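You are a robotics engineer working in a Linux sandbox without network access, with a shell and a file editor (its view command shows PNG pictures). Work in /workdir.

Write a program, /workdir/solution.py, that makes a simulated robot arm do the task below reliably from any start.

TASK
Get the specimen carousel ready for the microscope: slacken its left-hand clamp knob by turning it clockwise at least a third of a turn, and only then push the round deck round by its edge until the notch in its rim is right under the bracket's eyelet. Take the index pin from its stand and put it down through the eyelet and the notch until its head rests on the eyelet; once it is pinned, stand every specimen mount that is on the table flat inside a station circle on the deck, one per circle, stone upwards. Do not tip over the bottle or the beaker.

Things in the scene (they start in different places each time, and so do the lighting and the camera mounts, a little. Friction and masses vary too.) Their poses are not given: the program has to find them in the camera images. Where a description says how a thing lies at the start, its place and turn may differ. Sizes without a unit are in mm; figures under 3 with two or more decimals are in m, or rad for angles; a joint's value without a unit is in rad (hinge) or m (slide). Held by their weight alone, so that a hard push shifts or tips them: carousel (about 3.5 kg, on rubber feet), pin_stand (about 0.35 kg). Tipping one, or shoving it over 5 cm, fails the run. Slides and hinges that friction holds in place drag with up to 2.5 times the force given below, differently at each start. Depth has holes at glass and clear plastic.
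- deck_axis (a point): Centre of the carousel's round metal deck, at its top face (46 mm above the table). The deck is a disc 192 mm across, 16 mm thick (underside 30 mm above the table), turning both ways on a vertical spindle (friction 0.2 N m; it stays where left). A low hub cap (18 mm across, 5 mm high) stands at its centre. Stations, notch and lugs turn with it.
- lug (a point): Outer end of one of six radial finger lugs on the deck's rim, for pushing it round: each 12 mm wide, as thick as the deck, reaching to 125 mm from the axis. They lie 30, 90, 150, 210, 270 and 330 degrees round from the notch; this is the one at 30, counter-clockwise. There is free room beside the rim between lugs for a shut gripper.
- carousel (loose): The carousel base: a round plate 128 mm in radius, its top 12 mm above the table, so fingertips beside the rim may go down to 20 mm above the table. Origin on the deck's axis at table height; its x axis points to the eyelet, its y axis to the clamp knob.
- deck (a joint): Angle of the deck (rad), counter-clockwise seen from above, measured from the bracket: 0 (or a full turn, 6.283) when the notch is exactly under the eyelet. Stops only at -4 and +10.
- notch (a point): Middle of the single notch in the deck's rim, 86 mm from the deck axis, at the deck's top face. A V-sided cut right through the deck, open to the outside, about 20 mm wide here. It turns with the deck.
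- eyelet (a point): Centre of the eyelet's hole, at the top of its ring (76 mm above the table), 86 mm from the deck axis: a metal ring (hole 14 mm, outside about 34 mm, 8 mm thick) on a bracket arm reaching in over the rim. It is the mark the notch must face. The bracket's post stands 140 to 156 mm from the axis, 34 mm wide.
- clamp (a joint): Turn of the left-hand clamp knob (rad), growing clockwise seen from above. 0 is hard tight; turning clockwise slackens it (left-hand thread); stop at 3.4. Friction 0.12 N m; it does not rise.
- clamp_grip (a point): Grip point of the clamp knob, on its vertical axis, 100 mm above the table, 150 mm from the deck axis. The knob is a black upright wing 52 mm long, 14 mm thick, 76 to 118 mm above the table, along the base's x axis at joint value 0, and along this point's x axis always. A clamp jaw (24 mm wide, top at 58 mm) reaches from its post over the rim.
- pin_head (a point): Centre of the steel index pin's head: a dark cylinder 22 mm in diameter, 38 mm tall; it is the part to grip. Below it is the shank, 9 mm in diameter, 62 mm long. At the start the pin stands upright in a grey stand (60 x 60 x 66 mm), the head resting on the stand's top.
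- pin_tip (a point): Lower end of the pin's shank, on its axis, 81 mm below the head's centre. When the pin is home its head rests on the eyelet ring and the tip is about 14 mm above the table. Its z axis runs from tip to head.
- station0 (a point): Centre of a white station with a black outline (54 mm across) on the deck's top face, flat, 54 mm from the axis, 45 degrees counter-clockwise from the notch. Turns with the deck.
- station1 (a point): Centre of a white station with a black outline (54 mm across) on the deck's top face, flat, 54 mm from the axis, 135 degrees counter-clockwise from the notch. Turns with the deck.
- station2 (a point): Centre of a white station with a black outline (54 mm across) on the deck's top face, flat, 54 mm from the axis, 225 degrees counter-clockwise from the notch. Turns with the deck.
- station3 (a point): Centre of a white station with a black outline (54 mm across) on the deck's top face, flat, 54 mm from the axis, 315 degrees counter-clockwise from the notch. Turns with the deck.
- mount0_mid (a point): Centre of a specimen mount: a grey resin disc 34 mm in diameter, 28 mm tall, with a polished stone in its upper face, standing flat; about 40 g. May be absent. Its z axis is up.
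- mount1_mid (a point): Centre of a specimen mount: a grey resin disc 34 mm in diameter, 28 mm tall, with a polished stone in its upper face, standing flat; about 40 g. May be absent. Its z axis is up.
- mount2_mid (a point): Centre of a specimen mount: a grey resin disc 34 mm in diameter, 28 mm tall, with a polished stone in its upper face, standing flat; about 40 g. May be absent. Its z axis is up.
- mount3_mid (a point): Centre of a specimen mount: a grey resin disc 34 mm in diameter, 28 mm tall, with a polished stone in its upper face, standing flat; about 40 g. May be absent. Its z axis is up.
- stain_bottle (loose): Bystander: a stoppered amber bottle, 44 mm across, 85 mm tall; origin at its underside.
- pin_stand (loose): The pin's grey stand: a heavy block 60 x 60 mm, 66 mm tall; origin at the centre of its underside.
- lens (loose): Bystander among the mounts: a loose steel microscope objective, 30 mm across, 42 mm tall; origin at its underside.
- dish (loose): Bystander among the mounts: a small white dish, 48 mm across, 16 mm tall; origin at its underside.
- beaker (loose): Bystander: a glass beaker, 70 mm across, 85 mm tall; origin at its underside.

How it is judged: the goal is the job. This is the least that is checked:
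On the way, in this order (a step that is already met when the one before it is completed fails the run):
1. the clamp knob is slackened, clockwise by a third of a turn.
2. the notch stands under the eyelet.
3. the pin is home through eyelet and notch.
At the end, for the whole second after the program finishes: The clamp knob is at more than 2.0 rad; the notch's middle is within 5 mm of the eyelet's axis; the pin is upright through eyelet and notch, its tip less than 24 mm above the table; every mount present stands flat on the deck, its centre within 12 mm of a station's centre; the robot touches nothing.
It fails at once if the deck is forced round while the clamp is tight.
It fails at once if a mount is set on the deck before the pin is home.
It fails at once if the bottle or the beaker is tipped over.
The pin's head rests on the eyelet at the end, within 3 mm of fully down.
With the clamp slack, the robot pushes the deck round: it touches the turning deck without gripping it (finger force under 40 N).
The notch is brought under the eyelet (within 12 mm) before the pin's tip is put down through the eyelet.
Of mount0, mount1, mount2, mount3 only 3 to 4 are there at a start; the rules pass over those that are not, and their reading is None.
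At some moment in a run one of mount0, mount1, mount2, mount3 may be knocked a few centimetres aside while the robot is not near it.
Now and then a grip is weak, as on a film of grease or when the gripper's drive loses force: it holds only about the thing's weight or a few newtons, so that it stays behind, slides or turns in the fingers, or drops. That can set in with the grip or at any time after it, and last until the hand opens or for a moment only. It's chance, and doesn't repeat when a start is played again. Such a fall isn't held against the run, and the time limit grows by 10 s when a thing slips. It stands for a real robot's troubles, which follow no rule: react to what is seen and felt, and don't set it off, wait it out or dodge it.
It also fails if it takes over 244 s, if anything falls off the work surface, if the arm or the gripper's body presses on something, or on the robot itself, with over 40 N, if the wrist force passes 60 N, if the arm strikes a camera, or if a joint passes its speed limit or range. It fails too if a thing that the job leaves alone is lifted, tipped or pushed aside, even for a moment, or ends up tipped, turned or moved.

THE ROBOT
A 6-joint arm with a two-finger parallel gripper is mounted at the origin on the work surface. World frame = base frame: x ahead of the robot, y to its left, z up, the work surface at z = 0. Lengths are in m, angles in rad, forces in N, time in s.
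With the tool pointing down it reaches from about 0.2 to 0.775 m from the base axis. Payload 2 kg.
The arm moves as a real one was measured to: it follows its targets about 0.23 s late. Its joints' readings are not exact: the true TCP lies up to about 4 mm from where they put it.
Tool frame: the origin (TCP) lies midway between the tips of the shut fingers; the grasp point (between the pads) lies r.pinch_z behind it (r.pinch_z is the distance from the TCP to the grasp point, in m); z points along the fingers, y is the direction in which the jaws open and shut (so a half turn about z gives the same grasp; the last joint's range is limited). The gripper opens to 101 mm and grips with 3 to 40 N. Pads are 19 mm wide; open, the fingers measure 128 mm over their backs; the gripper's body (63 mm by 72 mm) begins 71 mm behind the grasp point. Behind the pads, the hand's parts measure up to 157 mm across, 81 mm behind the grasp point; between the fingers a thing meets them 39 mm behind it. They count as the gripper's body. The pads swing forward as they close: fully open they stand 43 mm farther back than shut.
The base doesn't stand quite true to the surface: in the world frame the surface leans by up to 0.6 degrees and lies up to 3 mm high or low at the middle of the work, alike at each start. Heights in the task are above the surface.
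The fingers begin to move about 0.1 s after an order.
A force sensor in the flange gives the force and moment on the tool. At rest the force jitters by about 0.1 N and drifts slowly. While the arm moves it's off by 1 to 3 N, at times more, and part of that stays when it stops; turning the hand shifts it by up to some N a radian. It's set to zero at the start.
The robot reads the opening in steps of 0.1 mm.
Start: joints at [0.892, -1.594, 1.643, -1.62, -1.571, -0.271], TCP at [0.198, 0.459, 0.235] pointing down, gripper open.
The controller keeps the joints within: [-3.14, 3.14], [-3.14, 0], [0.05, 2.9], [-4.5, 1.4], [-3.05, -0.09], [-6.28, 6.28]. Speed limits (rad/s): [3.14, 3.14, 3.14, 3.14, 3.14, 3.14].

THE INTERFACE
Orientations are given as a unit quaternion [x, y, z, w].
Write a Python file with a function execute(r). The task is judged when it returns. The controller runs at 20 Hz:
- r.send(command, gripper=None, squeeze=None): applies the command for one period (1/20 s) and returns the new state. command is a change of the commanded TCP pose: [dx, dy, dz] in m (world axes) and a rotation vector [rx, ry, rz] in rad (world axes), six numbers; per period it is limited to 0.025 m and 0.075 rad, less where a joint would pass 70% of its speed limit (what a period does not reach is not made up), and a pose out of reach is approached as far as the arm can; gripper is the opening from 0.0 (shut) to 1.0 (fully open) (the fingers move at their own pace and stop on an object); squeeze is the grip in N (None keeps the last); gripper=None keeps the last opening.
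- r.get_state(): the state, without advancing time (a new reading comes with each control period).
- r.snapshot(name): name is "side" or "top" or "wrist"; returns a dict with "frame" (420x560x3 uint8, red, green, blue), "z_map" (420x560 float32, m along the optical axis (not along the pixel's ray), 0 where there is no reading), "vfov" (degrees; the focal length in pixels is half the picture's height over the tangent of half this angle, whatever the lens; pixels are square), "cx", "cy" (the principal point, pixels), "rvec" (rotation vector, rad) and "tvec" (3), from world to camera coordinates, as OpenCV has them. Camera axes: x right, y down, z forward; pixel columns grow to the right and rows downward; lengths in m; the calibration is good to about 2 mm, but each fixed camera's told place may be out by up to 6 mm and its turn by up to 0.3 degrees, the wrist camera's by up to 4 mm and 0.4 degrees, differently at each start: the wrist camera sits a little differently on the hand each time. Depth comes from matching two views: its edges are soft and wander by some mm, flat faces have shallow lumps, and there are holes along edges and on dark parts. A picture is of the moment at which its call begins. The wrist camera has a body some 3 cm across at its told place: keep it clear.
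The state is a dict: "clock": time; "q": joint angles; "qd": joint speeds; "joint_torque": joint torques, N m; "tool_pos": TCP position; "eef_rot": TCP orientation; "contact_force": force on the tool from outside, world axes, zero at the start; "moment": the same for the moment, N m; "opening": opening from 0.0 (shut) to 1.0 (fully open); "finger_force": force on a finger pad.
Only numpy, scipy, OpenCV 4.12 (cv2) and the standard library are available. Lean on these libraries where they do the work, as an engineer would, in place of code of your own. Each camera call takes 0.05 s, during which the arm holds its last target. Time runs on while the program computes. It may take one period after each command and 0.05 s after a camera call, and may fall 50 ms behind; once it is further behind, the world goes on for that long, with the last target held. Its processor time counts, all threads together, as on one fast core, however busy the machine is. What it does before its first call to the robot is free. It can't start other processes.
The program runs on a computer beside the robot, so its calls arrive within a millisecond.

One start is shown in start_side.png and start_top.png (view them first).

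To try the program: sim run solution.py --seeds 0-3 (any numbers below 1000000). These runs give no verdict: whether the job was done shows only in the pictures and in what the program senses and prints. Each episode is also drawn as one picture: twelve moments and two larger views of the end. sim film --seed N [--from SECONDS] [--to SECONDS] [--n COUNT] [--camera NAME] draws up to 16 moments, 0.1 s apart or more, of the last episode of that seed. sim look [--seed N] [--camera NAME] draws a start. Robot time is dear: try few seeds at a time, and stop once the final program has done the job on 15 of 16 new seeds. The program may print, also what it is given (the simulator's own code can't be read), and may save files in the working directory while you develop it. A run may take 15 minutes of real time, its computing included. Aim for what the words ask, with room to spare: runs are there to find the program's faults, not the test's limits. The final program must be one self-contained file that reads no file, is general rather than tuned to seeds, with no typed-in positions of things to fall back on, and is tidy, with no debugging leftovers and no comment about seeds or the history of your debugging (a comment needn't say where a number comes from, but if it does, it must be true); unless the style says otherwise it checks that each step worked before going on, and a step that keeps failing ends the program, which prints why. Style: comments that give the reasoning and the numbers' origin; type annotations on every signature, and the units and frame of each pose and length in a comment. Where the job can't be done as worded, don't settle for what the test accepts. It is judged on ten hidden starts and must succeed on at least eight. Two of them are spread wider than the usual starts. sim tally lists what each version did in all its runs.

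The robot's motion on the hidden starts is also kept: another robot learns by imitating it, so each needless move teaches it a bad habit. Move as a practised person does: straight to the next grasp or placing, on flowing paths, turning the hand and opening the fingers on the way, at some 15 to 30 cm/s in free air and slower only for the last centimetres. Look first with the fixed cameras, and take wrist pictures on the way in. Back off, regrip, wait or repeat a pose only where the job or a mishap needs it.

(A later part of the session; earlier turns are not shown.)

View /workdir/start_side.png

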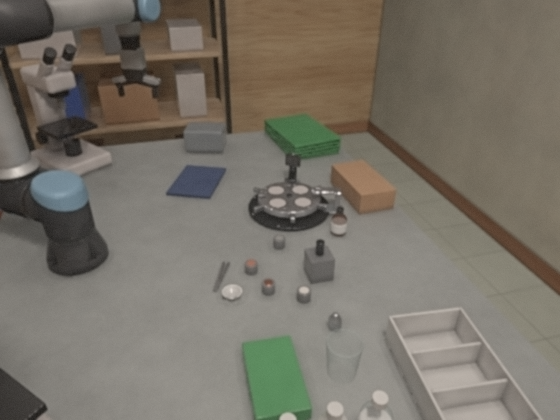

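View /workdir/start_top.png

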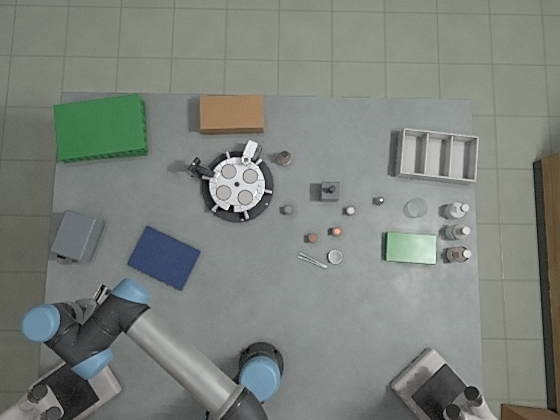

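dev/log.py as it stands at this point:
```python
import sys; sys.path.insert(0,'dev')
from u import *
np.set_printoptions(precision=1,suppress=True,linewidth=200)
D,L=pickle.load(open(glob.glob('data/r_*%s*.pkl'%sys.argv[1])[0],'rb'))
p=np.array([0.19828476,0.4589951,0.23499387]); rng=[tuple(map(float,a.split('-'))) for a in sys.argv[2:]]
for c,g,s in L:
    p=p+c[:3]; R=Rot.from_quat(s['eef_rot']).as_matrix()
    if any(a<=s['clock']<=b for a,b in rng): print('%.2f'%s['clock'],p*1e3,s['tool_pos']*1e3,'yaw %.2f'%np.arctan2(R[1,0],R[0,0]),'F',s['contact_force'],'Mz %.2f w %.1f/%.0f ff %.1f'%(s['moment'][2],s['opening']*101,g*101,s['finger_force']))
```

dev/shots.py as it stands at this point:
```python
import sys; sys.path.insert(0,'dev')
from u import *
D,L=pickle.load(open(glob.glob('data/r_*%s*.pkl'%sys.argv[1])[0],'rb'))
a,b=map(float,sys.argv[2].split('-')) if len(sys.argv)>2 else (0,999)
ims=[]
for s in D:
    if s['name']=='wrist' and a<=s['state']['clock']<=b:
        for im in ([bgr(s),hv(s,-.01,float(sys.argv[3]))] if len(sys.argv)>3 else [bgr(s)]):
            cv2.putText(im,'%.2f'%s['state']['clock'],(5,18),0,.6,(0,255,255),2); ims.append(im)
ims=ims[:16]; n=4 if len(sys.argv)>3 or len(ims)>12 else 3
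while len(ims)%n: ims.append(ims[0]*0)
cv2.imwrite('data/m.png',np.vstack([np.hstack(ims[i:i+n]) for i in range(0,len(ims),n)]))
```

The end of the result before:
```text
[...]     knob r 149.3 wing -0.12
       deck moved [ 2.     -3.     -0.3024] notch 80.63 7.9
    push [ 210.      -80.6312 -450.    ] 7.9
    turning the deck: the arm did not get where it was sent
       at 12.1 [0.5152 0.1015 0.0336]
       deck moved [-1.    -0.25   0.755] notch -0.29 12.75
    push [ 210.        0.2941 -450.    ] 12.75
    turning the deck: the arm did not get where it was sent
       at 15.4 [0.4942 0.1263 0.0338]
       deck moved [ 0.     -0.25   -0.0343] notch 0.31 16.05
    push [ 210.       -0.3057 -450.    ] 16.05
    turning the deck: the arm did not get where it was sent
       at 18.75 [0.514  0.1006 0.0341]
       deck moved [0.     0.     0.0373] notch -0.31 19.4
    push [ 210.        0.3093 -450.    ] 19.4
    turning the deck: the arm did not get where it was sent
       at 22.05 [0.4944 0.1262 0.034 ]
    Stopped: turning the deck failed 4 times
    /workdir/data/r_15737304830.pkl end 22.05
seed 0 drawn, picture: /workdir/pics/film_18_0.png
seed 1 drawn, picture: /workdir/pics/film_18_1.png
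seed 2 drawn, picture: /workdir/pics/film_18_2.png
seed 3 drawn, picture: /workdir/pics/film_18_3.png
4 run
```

```bash
cd /workdir; python3 dev/log.py 15737304830 10.2-11.2 | cut -c1-140;  python3 dev/log.py 15737188184 19.9-22.4 | cut -c1-140 | awk 'NR%2'; python3 dev/shots.py 15737191203 19-23 0.15; cp data/m.png data/m2.png;  python3 dev/shots.py 15737191203 50-60
```

View /workdir/data/m2.png

View /workdir/data/m.png

```text
10.20 [527.3  90.9  33.3] [551.2  78.3  33.6] yaw 2.60 F [-0.6 -3.9  0.2] Mz 0.03 w -0.0/0 ff 1.5
10.25 [523.5  93.8  33.3] [545.6  80.8  33.6] yaw 2.55 F [ 0.4 -5.1 -0.3] Mz 0.03 w -0.0/0 ff 1.5
10.30 [520.4  96.3  33.3] [540.4  83.5  33.6] yaw 2.50 F [-1.1 -5.4  1.1] Mz 0.04 w -0.0/0 ff 1.5
10.35 [518.1  98.4  33.3] [535.5  86.4  33.6] yaw 2.45 F [-1.2 -4.1 -0.2] Mz 0.03 w -0.0/0 ff 1.5
10.40 [516.5  99.9  33.3] [531.1  89.1  33.6] yaw 2.40 F [-0.6 -2.8 -0.4] Mz 0.01 w -0.0/0 ff 1.5
10.45 [515.5 100.9  33.3] [527.4  91.7  33.6] yaw 2.36 F [-1.4 -3.4 -0.3] Mz 0.01 w -0.0/0 ff 1.5
10.50 [514.9 101.4  33.3] [524.2  94.1  33.6] yaw 2.33 F [-1.1 -2.4  1.3] Mz 0.01 w -0.0/0 ff 1.4
10.55 [514.7 101.6  33.3] [521.7  96.1  33.6] yaw 2.30 F [ 0.6 -1.4  0.4] Mz -0.01 w -0.0/0 ff 1.4
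10.60 [514.7 101.6  33.3] [519.7  97.7  33.6] yaw 2.28 F [ 1.3 -1.8 -0.3] Mz -0.03 w 0.0/0 ff 1.3
10.65 [514.7 101.6  33.3] [518.3  98.9  33.6] yaw 2.26 F [ 0.7 -1.1 -1.6] Mz -0.04 w 0.0/0 ff 1.3
10.70 [514.7 101.6  33.3] [517.3  99.8  33.7] yaw 2.25 F [ 2.6 -0.9 -0.2] Mz -0.03 w 0.0/0 ff 1.3
10.75 [514.7 101.6  33.3] [516.6 100.4  33.6] yaw 2.24 F [ 2.8 -0.3 -0.6] Mz -0.05 w 0.0/0 ff 1.3
10.80 [514.7 101.6  33.3] [516.2 100.8  33.6] yaw 2.24 F [ 2.3 -0.3  0.1] Mz -0.03 w 0.0/0 ff 1.2
10.85 [514.7 101.6  33.3] [515.8 101.   33.6] yaw 2.23 F [ 2.9 -0.3 -0.2] Mz -0.04 w 0.0/0 ff 1.2
10.90 [514.7 101.6  33.3] [515.6 101.2  33.6] yaw 2.23 F [ 2.4 -0.9 -0.2] Mz -0.02 w 0.0/0 ff 1.2
10.95 [514.7 101.6  33.3] [515.5 101.3  33.6] yaw 2.23 F [ 2.4 -0.2  0. ] Mz -0.03 w 0.0/0 ff 1.2
11.00 [514.7 101.6  33.3] [515.4 101.4  33.6] yaw 2.23 F [ 3.  -0.5  0.1] Mz -0.03 w 0.0/0 ff 1.2
11.05 [514.7 101.6  33.3] [515.3 101.4  33.6] yaw 2.23 F [ 2.6 -0.4  0.3] Mz -0.03 w 0.0/0 ff 1.2
11.10 [514.7 101.6  33.3] [515.3 101.4  33.6] yaw 2.23 F [ 2.5 -0.8  0.4] Mz -0.01 w 0.0/0 ff 1.2
11.15 [514.7 101.6  33.3] [515.2 101.5  33.6] yaw 2.23 F [ 2.6 -1.   0.4] Mz -0.02 w 0.0/0 ff 1.2
11.20 [514.7 101.6  33.3] [515.2 101.5  33.6] yaw 2.23 F [ 2.4 -0.5  0.4] Mz -0.02 w 0.0/0 ff 1.2
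19.90 [646.5 264.7 187.6] [645.4 208.4 199.1] yaw -1.73 F [-5.   5.4 -0.4] Mz -0.10 w 21.3/0 ff 13.4
20.00 [647.  275.4 181.1] [646.4 234.1 195. ] yaw -1.73 F [-5.2  5.2 -0.1] Mz -0.11 w 21.3/0 ff 13.4
20.10 [647.1 277.  180.8] [646.8 254.2 188.8] yaw -1.73 F [-5.3  6.6 -1.9] Mz -0.11 w 21.3/0 ff 13.4
20.25 [647.2 277.2 180.2] [646.9 269.9 183.2] yaw -1.73 F [-4.2  5.7 -0.8] Mz -0.11 w 21.3/0 ff 13.4
20.35 [647.3 277.3 176.7] [647.  274.  181.6] yaw -1.73 F [-4.3  5.  -0.8] Mz -0.10 w 21.3/0 ff 13.4
20.45 [647.3 277.3 169.9] [647.2 275.9 179.6] yaw -1.73 F [-3.9  5.2 -1.2] Mz -0.10 w 21.3/0 ff 13.4
20.55 [647.3 277.3 162.2] [647.2 276.7 175.7] yaw -1.73 F [-4.6  4.6  0.1] Mz -0.10 w 21.3/0 ff 13.4
20.65 [647.3 277.3 156.3] [647.3 277.1 170. ] yaw -1.73 F [-4.8  4.8 -0.6] Mz -0.10 w 21.3/0 ff 13.4
20.75 [647.3 277.3 152.7] [647.3 277.2 163.7] yaw -1.73 F [-4.9  4.9 -1. ] Mz -0.10 w 21.3/0 ff 13.4
20.85 [647.3 277.3 150. ] [647.2 277.3 158.4] yaw -1.73 F [-4.9  4.6 -0.8] Mz -0.12 w 21.3/0 ff 13.4
20.95 [647.3 277.3 147.3] [647.2 277.3 154.3] yaw -1.73 F [-4.8  4.5 -0.9] Mz -0.12 w 21.3/0 ff 13.4
21.05 [647.3 277.3 143.7] [647.2 277.3 151. ] yaw -1.73 F [-4.5  4.9 -0.3] Mz -0.09 w 21.3/0 ff 13.4
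21.15 [647.3 277.3 137.4] [647.3 277.3 147.7] yaw -1.73 F [-4.5  5.  -1.2] Mz -0.10 w 21.3/0 ff 13.4
21.25 [647.3 277.3 128.3] [647.3 277.4 143.3] yaw -1.73 F [-4.8  4.7 -0.8] Mz -0.11 w 21.3/0 ff 13.4
21.35 [647.3 277.3 118.5] [647.4 277.4 137. ] yaw -1.73 F [-5.2  5.1 -0.3] Mz -0.10 w 21.3/0 ff 13.4
21.45 [647.3 277.3 108.7] [647.4 277.4 129. ] yaw -1.73 F [-4.5  4.5  0.2] Mz -0.10 w 21.3/0 ff 13.4
21.55 [647.3 277.3  99.7] [647.4 277.4 120. ] yaw -1.73 F [-5.2  5.6  0. ] Mz -0.11 w 21.3/0 ff 13.4
21.65 [647.3 277.3  93.3] [647.4 277.4 110.8] yaw -1.73 F [-4.2  5.5 -0.2] Mz -0.10 w 21.3/0 ff 13.4
21.75 [647.3 277.3  90.1] [647.3 277.3 102.5] yaw -1.73 F [-4.5  4.4 -0.4] Mz -0.11 w 21.3/0 ff 13.4
21.85 [647.3 277.3  88.6] [647.2 277.3  96.3] yaw -1.73 F [-4.4  4.6  0.2] Mz -0.10 w 21.3/0 ff 13.4
21.95 [647.3 277.3  88. ] [647.2 277.3  92.4] yaw -1.73 F [-4.5  5.  -0.9] Mz -0.12 w 21.3/0 ff 13.4
22.05 [647.3 277.3  88. ] [647.2 277.3  90. ] yaw -1.73 F [-4.2  4.5 -0.6] Mz -0.11 w 21.3/0 ff 13.4
22.15 [647.3 277.3  88. ] [647.2 277.3  88.8] yaw -1.73 F [-4.6  5.1 -0.4] Mz -0.12 w 21.3/0 ff 13.4
22.25 [647.3 277.3  88. ] [647.3 277.3  88.4] yaw -1.73 F [-4.8  5.   2. ] Mz -0.11 w 21.3/42 ff 13.6
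22.40 [647.3 277.3  88.1] [647.3 277.3  88.1] yaw -1.73 F [-4.9  5.2  0.6] Mz -0.10 w 39.1/42 ff 0.0
```

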